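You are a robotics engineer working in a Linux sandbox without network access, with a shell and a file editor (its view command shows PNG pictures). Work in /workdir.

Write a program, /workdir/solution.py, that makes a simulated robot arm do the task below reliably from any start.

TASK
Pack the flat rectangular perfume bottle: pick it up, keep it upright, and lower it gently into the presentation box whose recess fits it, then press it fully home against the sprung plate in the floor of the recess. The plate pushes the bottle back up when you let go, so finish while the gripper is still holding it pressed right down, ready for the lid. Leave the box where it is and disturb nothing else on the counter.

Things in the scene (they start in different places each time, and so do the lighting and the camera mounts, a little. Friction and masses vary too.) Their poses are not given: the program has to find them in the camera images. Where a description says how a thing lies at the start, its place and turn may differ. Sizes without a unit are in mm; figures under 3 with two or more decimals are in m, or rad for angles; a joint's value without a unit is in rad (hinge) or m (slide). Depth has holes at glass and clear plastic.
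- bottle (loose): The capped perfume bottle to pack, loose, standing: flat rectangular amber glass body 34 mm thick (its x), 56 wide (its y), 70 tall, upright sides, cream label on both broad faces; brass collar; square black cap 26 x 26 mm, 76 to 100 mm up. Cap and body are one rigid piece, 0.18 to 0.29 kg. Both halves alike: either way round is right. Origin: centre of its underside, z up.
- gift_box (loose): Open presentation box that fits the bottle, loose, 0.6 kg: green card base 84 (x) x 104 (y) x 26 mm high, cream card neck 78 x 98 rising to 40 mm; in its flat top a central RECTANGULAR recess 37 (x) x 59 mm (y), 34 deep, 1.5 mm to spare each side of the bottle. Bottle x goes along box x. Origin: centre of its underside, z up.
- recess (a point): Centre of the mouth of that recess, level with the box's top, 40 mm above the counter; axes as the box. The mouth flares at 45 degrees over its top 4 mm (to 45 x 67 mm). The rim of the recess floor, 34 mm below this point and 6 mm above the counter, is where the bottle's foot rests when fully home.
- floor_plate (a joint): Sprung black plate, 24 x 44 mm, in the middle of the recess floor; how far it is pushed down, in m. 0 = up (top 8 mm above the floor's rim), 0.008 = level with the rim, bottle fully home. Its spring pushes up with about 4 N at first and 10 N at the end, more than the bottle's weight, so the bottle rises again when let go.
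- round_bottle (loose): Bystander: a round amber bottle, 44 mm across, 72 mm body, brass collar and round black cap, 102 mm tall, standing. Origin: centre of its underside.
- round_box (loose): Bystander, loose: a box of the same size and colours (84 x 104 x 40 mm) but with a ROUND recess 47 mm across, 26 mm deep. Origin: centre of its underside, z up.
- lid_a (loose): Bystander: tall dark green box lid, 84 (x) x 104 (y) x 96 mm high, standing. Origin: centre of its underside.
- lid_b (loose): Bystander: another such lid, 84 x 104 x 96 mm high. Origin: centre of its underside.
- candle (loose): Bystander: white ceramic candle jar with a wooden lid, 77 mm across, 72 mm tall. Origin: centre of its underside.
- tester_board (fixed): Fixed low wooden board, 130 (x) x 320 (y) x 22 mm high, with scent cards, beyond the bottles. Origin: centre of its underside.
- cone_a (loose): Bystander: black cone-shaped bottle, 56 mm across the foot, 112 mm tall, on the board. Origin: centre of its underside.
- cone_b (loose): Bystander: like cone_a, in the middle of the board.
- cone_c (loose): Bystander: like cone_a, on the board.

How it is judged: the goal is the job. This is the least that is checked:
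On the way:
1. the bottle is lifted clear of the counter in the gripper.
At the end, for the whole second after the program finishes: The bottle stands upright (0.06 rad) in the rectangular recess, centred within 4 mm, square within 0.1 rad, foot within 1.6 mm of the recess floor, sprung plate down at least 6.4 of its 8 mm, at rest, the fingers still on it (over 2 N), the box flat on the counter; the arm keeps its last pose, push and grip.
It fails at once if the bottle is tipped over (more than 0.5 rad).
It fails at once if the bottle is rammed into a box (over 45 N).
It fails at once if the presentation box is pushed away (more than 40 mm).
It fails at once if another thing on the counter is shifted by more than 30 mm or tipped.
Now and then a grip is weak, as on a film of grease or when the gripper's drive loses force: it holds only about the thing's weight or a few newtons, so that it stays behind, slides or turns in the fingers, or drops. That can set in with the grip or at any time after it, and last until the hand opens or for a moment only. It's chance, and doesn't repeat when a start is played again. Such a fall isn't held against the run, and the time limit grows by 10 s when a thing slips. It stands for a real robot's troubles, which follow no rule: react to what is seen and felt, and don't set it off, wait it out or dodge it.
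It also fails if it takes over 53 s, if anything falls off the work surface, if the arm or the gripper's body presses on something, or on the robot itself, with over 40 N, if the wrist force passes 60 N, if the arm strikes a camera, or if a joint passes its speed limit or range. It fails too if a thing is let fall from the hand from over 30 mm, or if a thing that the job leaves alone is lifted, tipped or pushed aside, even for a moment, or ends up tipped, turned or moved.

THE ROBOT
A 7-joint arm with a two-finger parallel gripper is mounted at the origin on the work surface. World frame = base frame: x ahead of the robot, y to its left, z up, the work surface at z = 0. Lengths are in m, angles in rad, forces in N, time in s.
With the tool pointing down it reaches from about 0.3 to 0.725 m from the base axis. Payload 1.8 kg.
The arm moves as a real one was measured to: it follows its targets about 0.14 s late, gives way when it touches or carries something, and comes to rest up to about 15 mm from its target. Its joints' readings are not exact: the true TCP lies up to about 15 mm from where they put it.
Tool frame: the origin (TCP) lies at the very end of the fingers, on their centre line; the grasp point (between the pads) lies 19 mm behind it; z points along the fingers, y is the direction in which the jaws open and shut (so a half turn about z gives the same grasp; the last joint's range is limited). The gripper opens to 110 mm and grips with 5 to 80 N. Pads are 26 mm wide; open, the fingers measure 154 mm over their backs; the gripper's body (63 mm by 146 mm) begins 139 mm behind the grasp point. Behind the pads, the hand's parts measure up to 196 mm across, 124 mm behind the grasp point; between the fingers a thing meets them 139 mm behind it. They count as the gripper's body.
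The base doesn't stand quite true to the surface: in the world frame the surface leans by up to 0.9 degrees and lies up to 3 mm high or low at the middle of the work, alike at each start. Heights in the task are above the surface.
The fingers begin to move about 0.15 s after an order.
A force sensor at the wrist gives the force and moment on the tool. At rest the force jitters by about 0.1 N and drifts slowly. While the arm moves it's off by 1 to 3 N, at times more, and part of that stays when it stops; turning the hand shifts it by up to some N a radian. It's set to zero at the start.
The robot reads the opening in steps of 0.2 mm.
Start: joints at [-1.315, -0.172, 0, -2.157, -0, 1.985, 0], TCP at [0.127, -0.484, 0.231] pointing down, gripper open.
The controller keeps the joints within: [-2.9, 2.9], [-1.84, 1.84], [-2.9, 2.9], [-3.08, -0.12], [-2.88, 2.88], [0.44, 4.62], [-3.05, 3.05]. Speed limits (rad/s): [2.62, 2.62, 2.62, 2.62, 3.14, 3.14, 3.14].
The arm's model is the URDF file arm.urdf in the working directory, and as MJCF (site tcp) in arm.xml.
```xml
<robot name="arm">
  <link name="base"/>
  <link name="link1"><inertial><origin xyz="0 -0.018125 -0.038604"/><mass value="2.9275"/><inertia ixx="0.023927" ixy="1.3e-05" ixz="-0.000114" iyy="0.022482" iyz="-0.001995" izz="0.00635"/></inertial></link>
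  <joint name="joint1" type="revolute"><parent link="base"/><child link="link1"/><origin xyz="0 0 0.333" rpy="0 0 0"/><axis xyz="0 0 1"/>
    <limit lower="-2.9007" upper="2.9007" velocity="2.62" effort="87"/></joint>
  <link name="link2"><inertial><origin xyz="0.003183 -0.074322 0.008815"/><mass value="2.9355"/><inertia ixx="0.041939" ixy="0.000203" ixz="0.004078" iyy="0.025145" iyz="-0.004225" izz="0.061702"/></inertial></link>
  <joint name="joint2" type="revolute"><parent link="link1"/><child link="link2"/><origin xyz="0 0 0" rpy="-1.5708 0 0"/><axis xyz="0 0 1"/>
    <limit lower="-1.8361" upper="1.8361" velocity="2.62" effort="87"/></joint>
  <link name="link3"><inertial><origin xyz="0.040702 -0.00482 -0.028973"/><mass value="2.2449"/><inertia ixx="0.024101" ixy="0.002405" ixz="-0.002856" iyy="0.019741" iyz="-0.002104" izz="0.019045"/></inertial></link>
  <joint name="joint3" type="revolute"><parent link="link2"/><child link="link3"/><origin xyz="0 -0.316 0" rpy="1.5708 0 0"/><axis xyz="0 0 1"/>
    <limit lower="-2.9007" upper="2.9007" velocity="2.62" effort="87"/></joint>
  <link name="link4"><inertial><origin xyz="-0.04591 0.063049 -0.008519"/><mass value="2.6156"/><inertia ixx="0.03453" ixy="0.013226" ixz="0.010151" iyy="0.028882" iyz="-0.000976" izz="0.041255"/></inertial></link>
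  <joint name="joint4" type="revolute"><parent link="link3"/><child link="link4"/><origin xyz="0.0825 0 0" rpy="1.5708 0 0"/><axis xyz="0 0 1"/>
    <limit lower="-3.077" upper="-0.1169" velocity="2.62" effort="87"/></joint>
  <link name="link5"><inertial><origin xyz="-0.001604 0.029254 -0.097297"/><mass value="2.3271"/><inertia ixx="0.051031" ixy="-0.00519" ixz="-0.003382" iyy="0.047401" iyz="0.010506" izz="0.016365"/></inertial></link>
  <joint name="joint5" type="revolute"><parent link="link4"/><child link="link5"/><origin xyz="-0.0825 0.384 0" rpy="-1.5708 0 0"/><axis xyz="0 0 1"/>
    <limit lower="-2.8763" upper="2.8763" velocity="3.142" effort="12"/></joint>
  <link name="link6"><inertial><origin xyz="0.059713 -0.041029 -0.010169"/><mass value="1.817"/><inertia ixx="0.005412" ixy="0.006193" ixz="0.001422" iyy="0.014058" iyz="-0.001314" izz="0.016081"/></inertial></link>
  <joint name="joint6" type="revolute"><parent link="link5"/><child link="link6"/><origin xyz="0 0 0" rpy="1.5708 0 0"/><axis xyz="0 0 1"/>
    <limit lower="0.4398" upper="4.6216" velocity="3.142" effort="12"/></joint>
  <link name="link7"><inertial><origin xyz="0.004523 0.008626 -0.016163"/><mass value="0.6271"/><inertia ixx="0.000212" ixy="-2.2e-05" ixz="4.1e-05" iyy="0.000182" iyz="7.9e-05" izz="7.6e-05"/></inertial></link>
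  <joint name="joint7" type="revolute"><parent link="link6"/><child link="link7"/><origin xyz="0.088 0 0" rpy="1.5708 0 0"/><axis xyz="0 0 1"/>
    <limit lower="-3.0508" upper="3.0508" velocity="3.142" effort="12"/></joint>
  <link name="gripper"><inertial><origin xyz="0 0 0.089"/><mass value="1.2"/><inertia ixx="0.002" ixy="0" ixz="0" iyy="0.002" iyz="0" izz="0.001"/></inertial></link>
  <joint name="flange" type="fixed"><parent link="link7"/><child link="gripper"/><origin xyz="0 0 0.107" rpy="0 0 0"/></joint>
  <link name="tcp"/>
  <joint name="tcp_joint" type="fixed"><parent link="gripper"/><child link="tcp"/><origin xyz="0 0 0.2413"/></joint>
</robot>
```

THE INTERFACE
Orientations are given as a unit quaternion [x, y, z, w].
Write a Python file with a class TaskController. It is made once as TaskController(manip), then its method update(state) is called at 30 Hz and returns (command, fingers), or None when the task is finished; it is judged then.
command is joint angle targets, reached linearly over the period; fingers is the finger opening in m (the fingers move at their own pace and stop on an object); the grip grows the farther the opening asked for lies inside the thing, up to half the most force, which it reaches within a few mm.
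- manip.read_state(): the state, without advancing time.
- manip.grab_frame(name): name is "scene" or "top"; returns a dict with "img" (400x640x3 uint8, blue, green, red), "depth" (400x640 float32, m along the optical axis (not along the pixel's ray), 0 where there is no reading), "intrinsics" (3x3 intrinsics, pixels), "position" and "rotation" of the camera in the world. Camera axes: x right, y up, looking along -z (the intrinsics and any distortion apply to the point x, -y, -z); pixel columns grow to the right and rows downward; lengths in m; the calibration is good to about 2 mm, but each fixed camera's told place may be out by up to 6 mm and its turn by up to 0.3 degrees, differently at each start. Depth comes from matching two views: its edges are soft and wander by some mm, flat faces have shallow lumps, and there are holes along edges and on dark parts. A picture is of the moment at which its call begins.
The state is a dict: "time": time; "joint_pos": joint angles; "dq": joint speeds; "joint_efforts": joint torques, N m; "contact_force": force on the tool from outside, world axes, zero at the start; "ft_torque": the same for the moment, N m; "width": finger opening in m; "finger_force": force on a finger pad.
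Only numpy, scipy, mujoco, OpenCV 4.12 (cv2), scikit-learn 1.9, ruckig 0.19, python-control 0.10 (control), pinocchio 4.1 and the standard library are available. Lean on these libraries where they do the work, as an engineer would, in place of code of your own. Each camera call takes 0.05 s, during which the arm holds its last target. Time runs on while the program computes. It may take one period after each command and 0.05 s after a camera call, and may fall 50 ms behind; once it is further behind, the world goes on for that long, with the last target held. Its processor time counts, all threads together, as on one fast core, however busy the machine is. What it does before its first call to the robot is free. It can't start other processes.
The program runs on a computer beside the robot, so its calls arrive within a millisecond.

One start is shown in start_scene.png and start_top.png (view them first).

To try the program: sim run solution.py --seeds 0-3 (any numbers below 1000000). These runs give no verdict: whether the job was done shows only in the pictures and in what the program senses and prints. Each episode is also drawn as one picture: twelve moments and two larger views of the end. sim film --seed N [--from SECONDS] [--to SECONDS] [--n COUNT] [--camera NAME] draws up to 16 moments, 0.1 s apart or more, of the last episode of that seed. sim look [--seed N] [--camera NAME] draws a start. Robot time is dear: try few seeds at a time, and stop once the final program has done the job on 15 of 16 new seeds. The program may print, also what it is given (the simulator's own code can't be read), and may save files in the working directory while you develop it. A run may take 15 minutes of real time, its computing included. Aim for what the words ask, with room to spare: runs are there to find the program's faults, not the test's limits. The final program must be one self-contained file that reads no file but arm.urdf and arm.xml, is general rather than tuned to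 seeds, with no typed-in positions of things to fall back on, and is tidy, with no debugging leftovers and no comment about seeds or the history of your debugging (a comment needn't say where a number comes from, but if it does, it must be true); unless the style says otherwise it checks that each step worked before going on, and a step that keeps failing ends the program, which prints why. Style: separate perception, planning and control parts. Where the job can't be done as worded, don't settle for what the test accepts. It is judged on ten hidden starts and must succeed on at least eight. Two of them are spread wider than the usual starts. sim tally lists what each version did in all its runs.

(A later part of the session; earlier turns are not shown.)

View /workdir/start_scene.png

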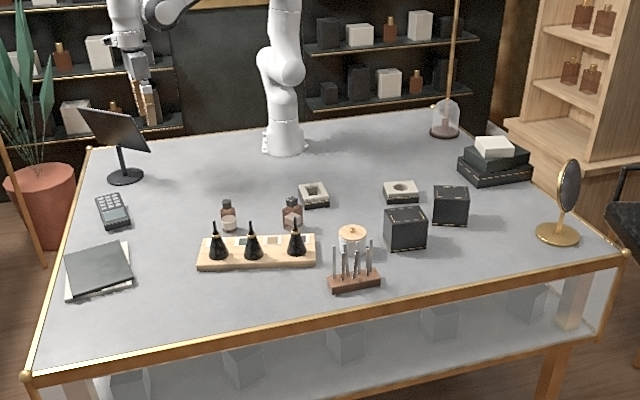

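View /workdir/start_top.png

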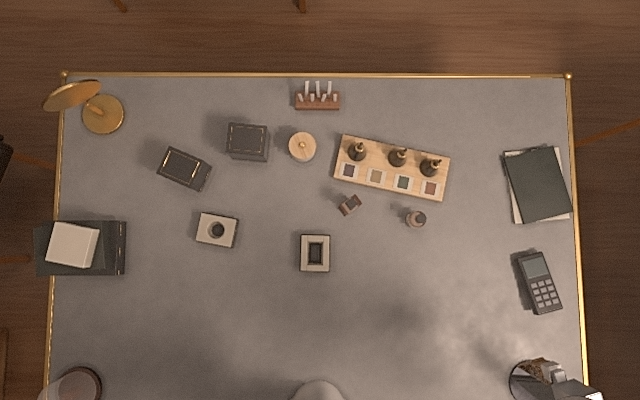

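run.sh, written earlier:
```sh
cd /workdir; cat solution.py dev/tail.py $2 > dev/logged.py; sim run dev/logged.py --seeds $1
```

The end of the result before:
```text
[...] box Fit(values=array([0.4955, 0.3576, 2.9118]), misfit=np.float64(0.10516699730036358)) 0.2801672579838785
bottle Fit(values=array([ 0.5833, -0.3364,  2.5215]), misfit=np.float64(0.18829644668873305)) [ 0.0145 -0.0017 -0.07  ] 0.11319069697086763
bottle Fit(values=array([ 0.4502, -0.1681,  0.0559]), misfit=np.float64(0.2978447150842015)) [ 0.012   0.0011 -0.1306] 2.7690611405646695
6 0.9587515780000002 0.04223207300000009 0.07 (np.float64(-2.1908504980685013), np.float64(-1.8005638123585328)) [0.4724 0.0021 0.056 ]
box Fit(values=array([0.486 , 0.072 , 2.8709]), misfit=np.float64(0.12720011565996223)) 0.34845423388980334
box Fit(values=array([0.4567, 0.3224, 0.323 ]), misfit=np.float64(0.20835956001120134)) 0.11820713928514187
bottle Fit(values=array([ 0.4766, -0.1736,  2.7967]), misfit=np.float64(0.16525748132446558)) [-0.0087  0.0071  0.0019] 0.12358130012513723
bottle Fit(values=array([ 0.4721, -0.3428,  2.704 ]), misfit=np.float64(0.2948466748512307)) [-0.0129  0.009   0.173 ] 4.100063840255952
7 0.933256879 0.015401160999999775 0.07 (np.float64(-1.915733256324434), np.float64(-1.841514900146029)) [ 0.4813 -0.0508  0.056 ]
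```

```bash
cd /workdir; python3 - <<'E'
s=open('solution.py').read()
s=s.replace('''and open the hand."""
''','''and open the hand."""
        self.arm.tare()
        yield from self.push_down(self.TOUCH_FORCE, 0.0, check=False)
''').replace("self.wait(0.3, check=False)","self.wait(0.5, check=False)")
open('solution.py','w').write(s)
E
tail -8 solution.py; sh dev/run.sh 0; k=$(ls -t dev/log_* | head -1 | tr -dc 0-9); python3 dev/lg.py $k
```

View /workdir/pics/a.png

View /workdir/pics/b.png

```text
            yield
        raise StepFailed("the bottle neither goes down nor comes to rest")

    def set_down(self, opening):
        """Lower the bottle until something bears it, or the fingers slide on it, and open the hand."""
        self.arm.tare()
        yield from self.push_down(self.TOUCH_FORCE, 0.0, check=False)
        yield from self.open(opening)
seed 0: stopped at 53.00 s: out of time (53.0 s, 8.17 s of it while the program computed)
  peaks (forces smoothed over 0.04 s; joint_speed as a share of its limit): {'wrist_N': 30.94, 'joint_speed': 0.57}
  printed:
    0.0 box Fit(values=array([0.5077, 0.0876, 0.51  ]), misfit=0.24982055577559553) 0.15291311033246188
    0.0 box Fit(values=array([0.4248, 0.204 , 2.2337]), misfit=0.10798835312228698) 0.3073494363155195
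    0.0 bottle Fit(values=array([ 0.4285, -0.0605,  2.4003]), misfit=0.25454532082820086) [-0.0224  0.0051  0.0472] 0.13980621517619465
    0.0 bottle Fit(values=array([ 0.4287, -0.3451,  0.0206]), misfit=0.3965433429039469) [-0.0198 -0.0028 -0.0502] 4.578395339244482
    4.6 hand Fit(values=array([ 0.4445, -0.0636]), misfit=0.2911735624206365)
    8.5 load Fit(values=array([ 0.0023,  0.0002, -0.0046,  0.0127, -0.0281]), misfit=0.27545508877869945) sag -0.003944682873950152
    8.5 grasp [ 0.0063  0.     -0.0429]
    9.7 load Fit(values=array([-0.0002, -0.0001, -0.0136,  0.008 , -0.0045]), misfit=0.24200807664864618) sag -0.00841347221874109
    14.4 load Fit(values=array([ 0.0039, -0.006 , -0.0139,  0.0091,  0.0005]), misfit=0.21155454770819296) sag -0.008256323648806269
    14.4 align [ 0.0057 -0.0019  0.0649] [ 0.0095  0.002  -0.0347] [ 0.0213 -0.0102  0.0069]
    14.4 The bottle has slid -8 mm and turned 0.00 rad in the fingers.
    17.2 load Fit(values=array([-0.0019,  0.0005,  0.0035, -0.0004, -0.0049]), misfit=0.21570124999564702) sag 0.0017599382367049603
    17.2 align [0.0027 0.0006 0.0489] [ 0.012  -0.0005 -0.0347] [ 0.0194 -0.0097  0.0073]
    18.9 load Fit(values=array([ 0.0007,  0.0001, -0.0006,  0.0003, -0.0143]), misfit=0.21827705910818546) sag -0.0003357361406994261
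    18.9 align [0.0018 0.0009 0.0486] [ 0.0117  0.0001 -0.0347] [ 0.0201 -0.0096  0.0072]
    20.5 load Fit(values=array([ 0.0002, -0.0001, -0.0006,  0.0004, -0.0125]), misfit=0.2039231318409549) sag -0.00035657643035097577
    20.5 align [0.0007 0.0009 0.0483] [ 0.0115  0.0008 -0.0347] [ 0.0203 -0.0097  0.0071]
    21.6 The bottle met the rim: aiming again.
    21.6 side [-0.017  -0.0194  0.    ]
    23.4 load Fit(values=array([-0.0003,  0.0002, -0.0014,  0.0002, -0.0103]), misfit=0.22595025965062399) sag -0.0006795196611710473
    23.4 align [-0.005  -0.0017  0.0545] [ 0.0105  0.0018 -0.0347] [ 0.02   -0.0095  0.0073]
    26.0 load Fit(values=array([ 0.0006, -0.0005,  0.001 , -0.0004, -0.0105]), misfit=0.2278470884727299) sag 0.0005687205801908265
    26.0 align [ 0.0018 -0.0002  0.0485] [ 0.0111  0.0008 -0.0347] [ 0.0206 -0.01    0.0071]
    28.1 load Fit(values=array([ 0.0017, -0.0004, -0.001 ,  0.0007, -0.0221]), misfit=0.21258063590149182) sag -0.0005917564079684014
    28.1 align [0.0023 0.0007 0.0483] [ 0.0107  0.0019 -0.0347] [ 0.0223 -0.0104  0.007 ]
    29.8 load Fit(values=array([-0.0002,  0.0001,  0.0007, -0.0001, -0.02  ]), misfit=0.22212464304789103) sag 0.00034413193398435764
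    29.8 align [0.0024 0.001  0.0485] [ 0.0112  0.0015 -0.0347] [ 0.0221 -0.0103  0.0074]
    31.9 Letting go: the bottle won't stay put above the recess.
    37.3 box Fit(values=array([0.5073, 0.088 , 0.5101]), misfit=0.2576960861467916) 0.14980523334018658
    37.3 box Fit(values=array([0.4247, 0.2037, 2.2332]), misfit=0.279627412425824) 0.44874286359550053
    37.3 bottle Fit(values=array([ 0.4303, -0.3481,  0.3682]), misfit=0.41874071545781094) [-0.0223 -0.0024 -0.086 ] 5.03967243017397
    37.3 bottle Fit(values=array([0.4097, 0.2146, 2.1728]), misfit=0.2561599503547001) [-0.03    0.0083 -0.0596] 0.1850456618069081
    42.8 hand Fit(values=array([0.4123, 0.2161]), misfit=0.2541148855731773)
    46.3 load Fit(values=array([ 0.0018, -0.0009, -0.0078,  0.0157, -0.0104]), misfit=0.2490724776862471) sag -0.006579208097286826
    46.3 grasp [ 0.0024  0.     -0.0429]
    47.5 load Fit(values=array([ 0.0029, -0.0009, -0.0132,  0.0152, -0.0299]), misfit=0.24856744751417592) sag -0.008980042680381654
    49.4 load Fit(values=array([-0.006 ,  0.001 , -0.0174,  0.0182, -0.015 ]), misfit=0.245741805192856) sag -0.01152931087896712
    49.4 align [-0.0027  0.0115  0.0672] [ 0.0119  0.0059 -0.0314] [ 0.0229 -0.0107  0.0066]
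    49.4 The bottle has slid -12 mm and turned 0.00 rad in the fingers.
    52.3 load Fit(values=array([-0.0024,  0.001 ,  0.0051, -0.0012, -0.0506]), misfit=0.2560062113251195) sag 0.002680091977348535
    52.3 align [0.0033 0.0001 0.048 ] [ 0.0152  0.0018 -0.0314] [ 0.0205 -0.0097  0.0069]
seed 0 drawn, picture: /workdir/pics/film_10_0.png
1 run
ls: cannot access 'dev/log_*': No such file or directory
Traceback (most recent call last):
  File "/workdir/dev/lg.py", line 6, in <module>
    L,Fr,Fi=pickle.load(open(f'dev/log_{sys.argv[1]}.pkl','rb'));t0=float(sys.argv[2]) if len(sys.argv)>2 else 0;t1=float(sys.argv[3]) if len(sys.argv)>3 else 99
                                        ~~~~~~~~^^^
IndexError: list index out of range
```

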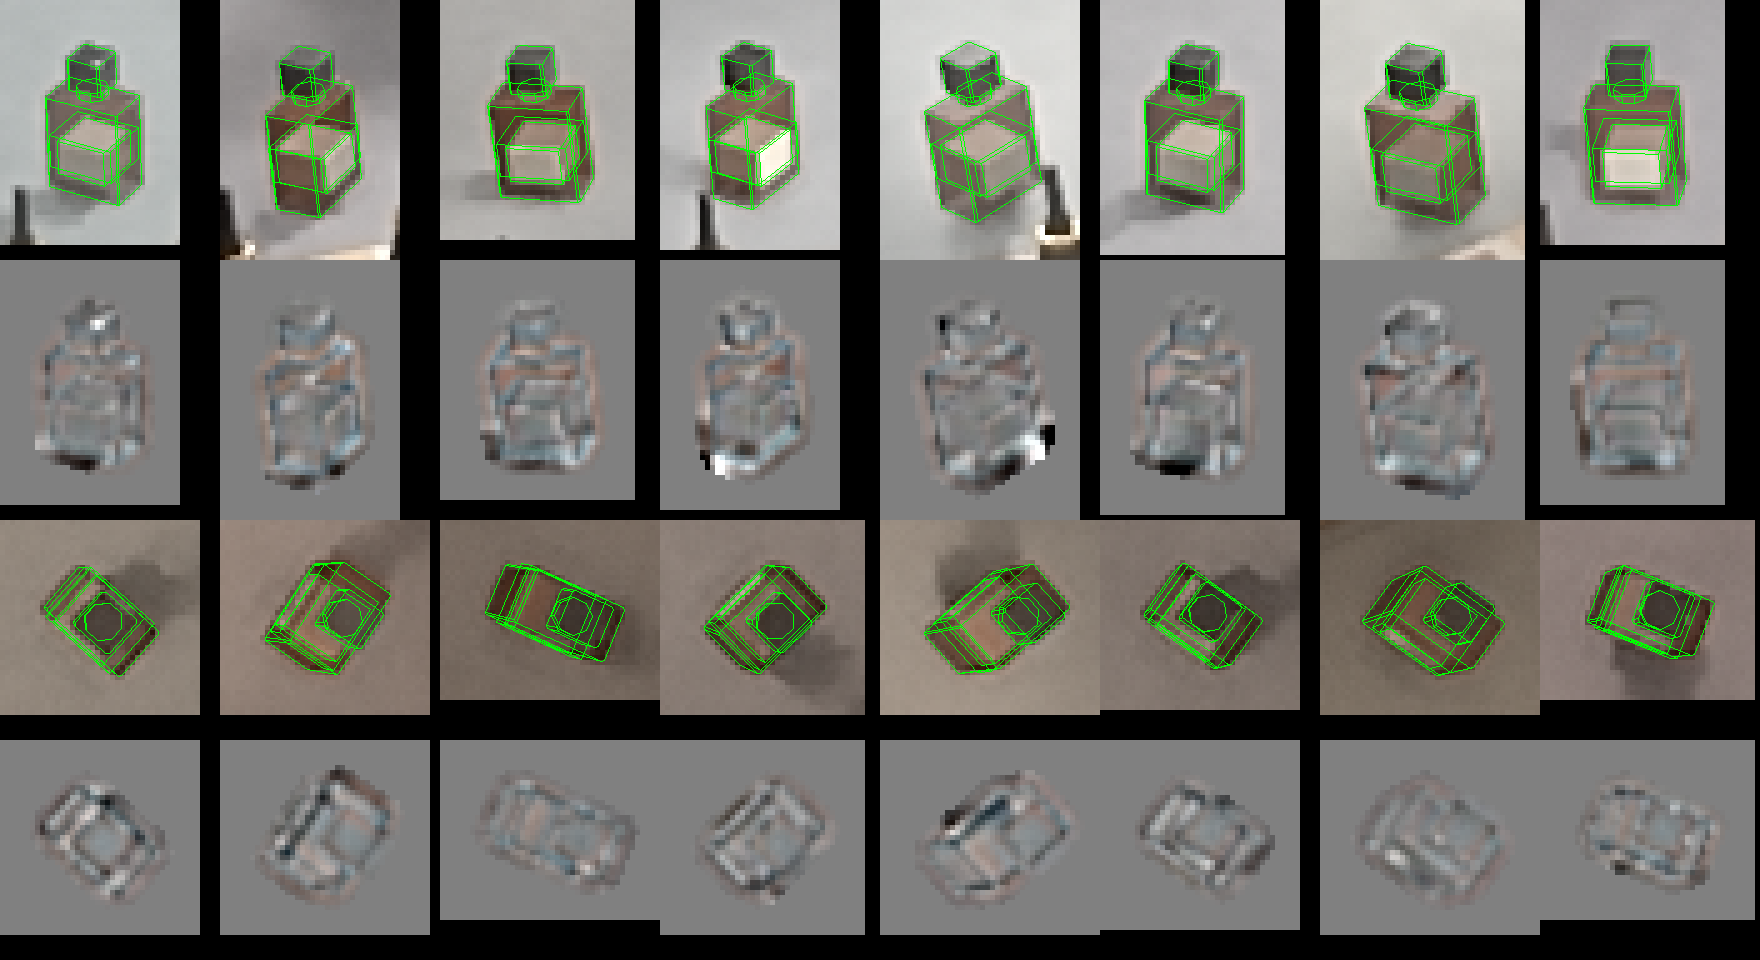

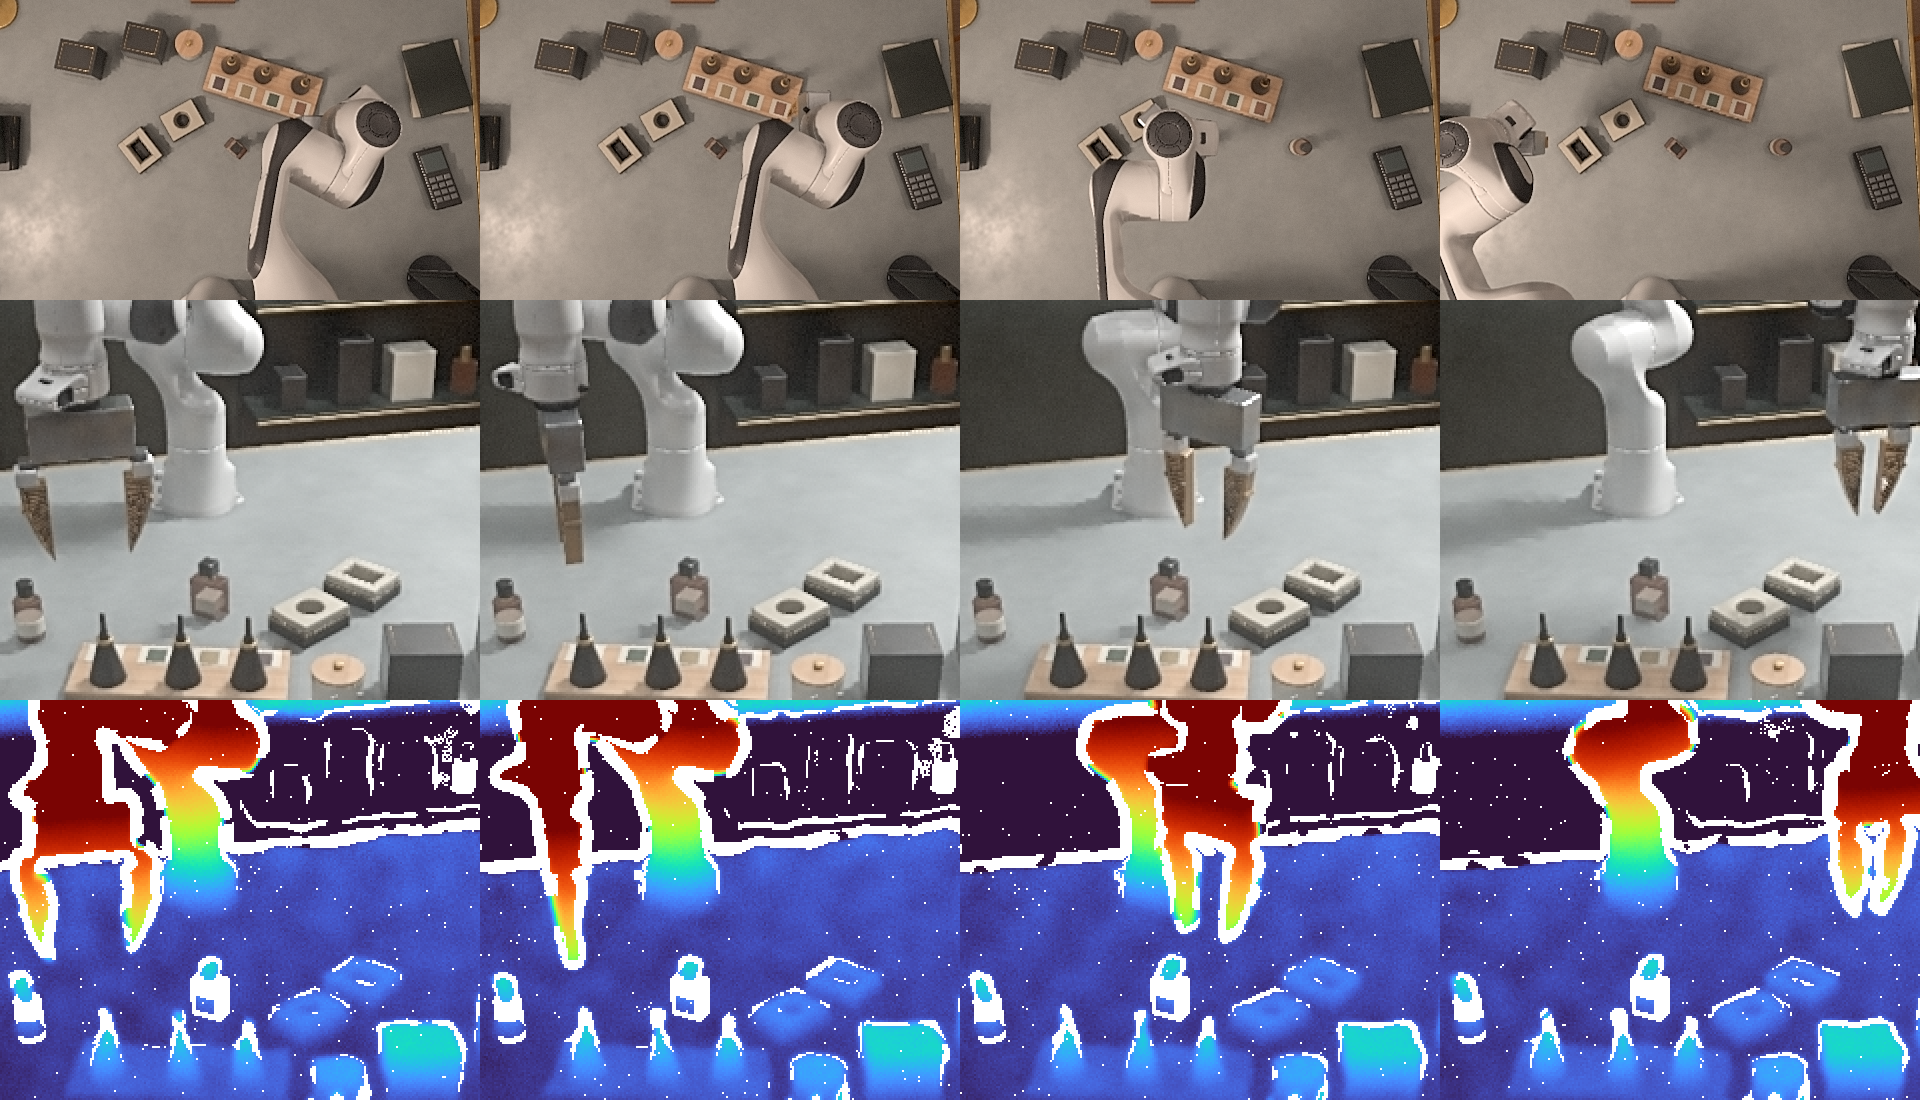

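View /workdir/pics/film_10_0.png

```bash
cd /workdir; sed -i "s/r=super().update(st);a=s.arm/r=super().update(st) if st['time']<_END else None;a=s.arm/; s/^_TC=TaskController/_END=51.5;_TC=TaskController/" dev/tail.py; echo "_END=23" > dev/x.py; sh dev/run.sh 0 dev/x.py | cut -c1-170; k=$(ls -t dev/log_* | head -1 | tr -dc 0-9); python3 dev/lg.py $k
```

View /workdir/pics/a.png

View /workdir/pics/b.png

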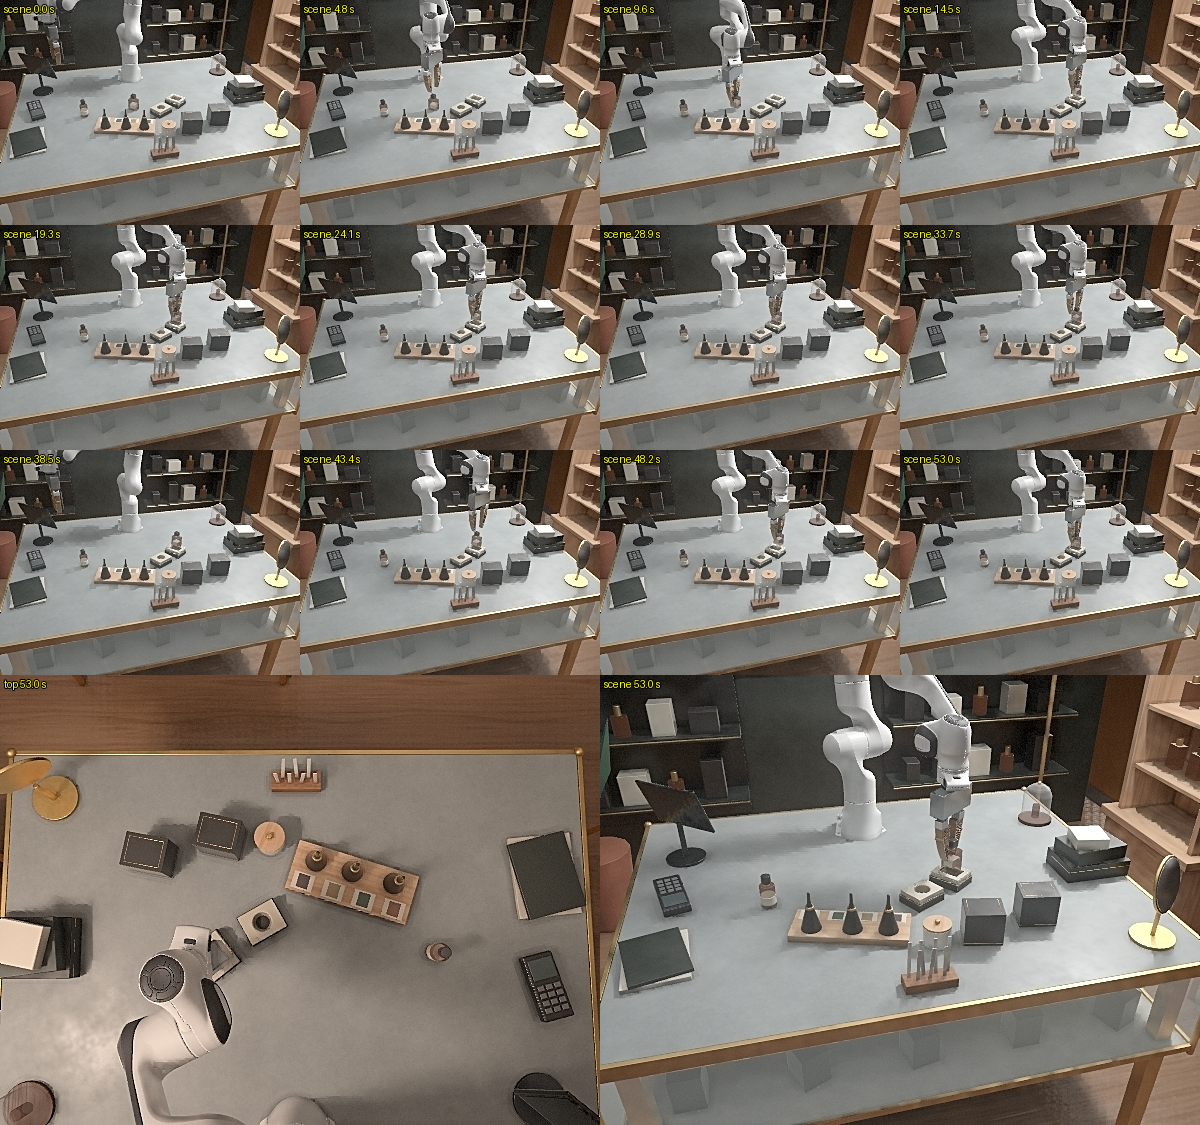

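```text
seed 0: stopped at 23.02 s: the program stopped with an error, or used up its computing time (23.02 s, 3.13 s of it while the program computed)
  peaks (forces smoothed over 0.04 s; joint_speed as a share of its limit): {'wrist_N': 23.31, 'joint_speed': 0.28}
  printed:
    Traceback (most recent call last):
      File "/workdir/dev/logged.py", line 928, in update
        k='%06d'%(abs(s.manip.fr[0][2]['position'][0])*1e9%1e6);print('log',k);_pk.dump((s.log,s.manip.fr,_fits),open(f'dev/log_{k}.pkl','wb'))
                                                                               ~~~~~~~~^^^^^^^^^^^^^^^^^^^^^^^^^^^^^^^^^^^^^^^^^^^^^^^^^^^^^^^^
    OSError: [Errno 27] File too large
    0.0 box Fit(values=array([0.5077, 0.0876, 0.51  ]), misfit=0.24982055577559553) 0.15291311033246188
    0.0 box Fit(values=array([0.4248, 0.204 , 2.2337]), misfit=0.10798835312228698) 0.3073494363155195
    0.0 bottle Fit(values=array([ 0.4285, -0.0605,  2.4003]), misfit=0.25454532082820086) [-0.0224  0.0051  0.0472] 0.13980621517619465
    0.0 bottle Fit(values=array([ 0.4287, -0.3451,  0.0206]), misfit=0.3965433429039469) [-0.0198 -0.0028 -0.0502] 4.578395339244482
    4.6 hand Fit(values=array([ 0.4445, -0.0636]), misfit=0.2911735624206365)
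    8.5 load Fit(values=array([ 0.0023,  0.0002, -0.0046,  0.0127, -0.0281]), misfit=0.27545508877869945) sag -0.003944682873950152
    8.5 grasp [ 0.0063  0.     -0.0429]
    9.7 load Fit(values=array([-0.0002, -0.0001, -0.0136,  0.008 , -0.0045]), misfit=0.24200807664864618) sag -0.00841347221874109
    14.5 load Fit(values=array([ 0.0038, -0.006 , -0.0137,  0.0091,  0.0005]), misfit=0.21369145782262758) sag -0.00816881801002978
    14.5 align [ 0.0056 -0.0019  0.0648] [ 0.0095  0.002  -0.0348] [ 0.0212 -0.0102  0.0069]
    14.5 The bottle has slid -8 mm and turned 0.00 rad in the fingers.
    17.3 load Fit(values=array([-0.0016,  0.0005,  0.003 , -0.0003, -0.0057]), misfit=0.2177900393187136) sag 0.001480189665468195
    17.3 align [0.0024 0.0008 0.0487] [ 0.0116 -0.0001 -0.0348] [ 0.0195 -0.0096  0.0071]
    18.9 load Fit(values=array([ 0.    ,  0.0002,  0.0002,  0.0001, -0.0132]), misfit=0.2122125131460238) sag 6.046541614899806e-05
    18.9 align [0.0017 0.0008 0.0485] [ 0.0118 -0.0001 -0.0348] [ 0.0195 -0.0095  0.0071]
    20.6 load Fit(values=array([ 0.0005, -0.0001, -0.0008,  0.0003, -0.0105]), misfit=0.20862239950699973) sag -0.000424574857663208
    20.6 align [0.0009 0.0007 0.0484] [ 0.0114  0.0006 -0.0348] [ 0.0201 -0.0095  0.0071]
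    21.6 The bottle met the rim: aiming again.
    21.6 side [-0.0115 -0.0222  0.    ]
    23.0 log 458663
seed 0 drawn, picture: /workdir/pics/film_11_0.png
1 run
Traceback (most recent call last):
  File "/workdir/dev/lg.py", line 6, in <module>
    L,Fr,Fi=pickle.load(open(f'dev/log_{sys.argv[1]}.pkl','rb'));t0=float(sys.argv[2]) if len(sys.argv)>2 else 0;t1=float(sys.argv[3]) if len(sys.argv)>3 else 99
            ~~~~~~~~~~~^^^^^^^^^^^^^^^^^^^^^^^^^^^^^^^^^^^^^^^^^
_pickle.UnpicklingError: pickle data was truncated
```

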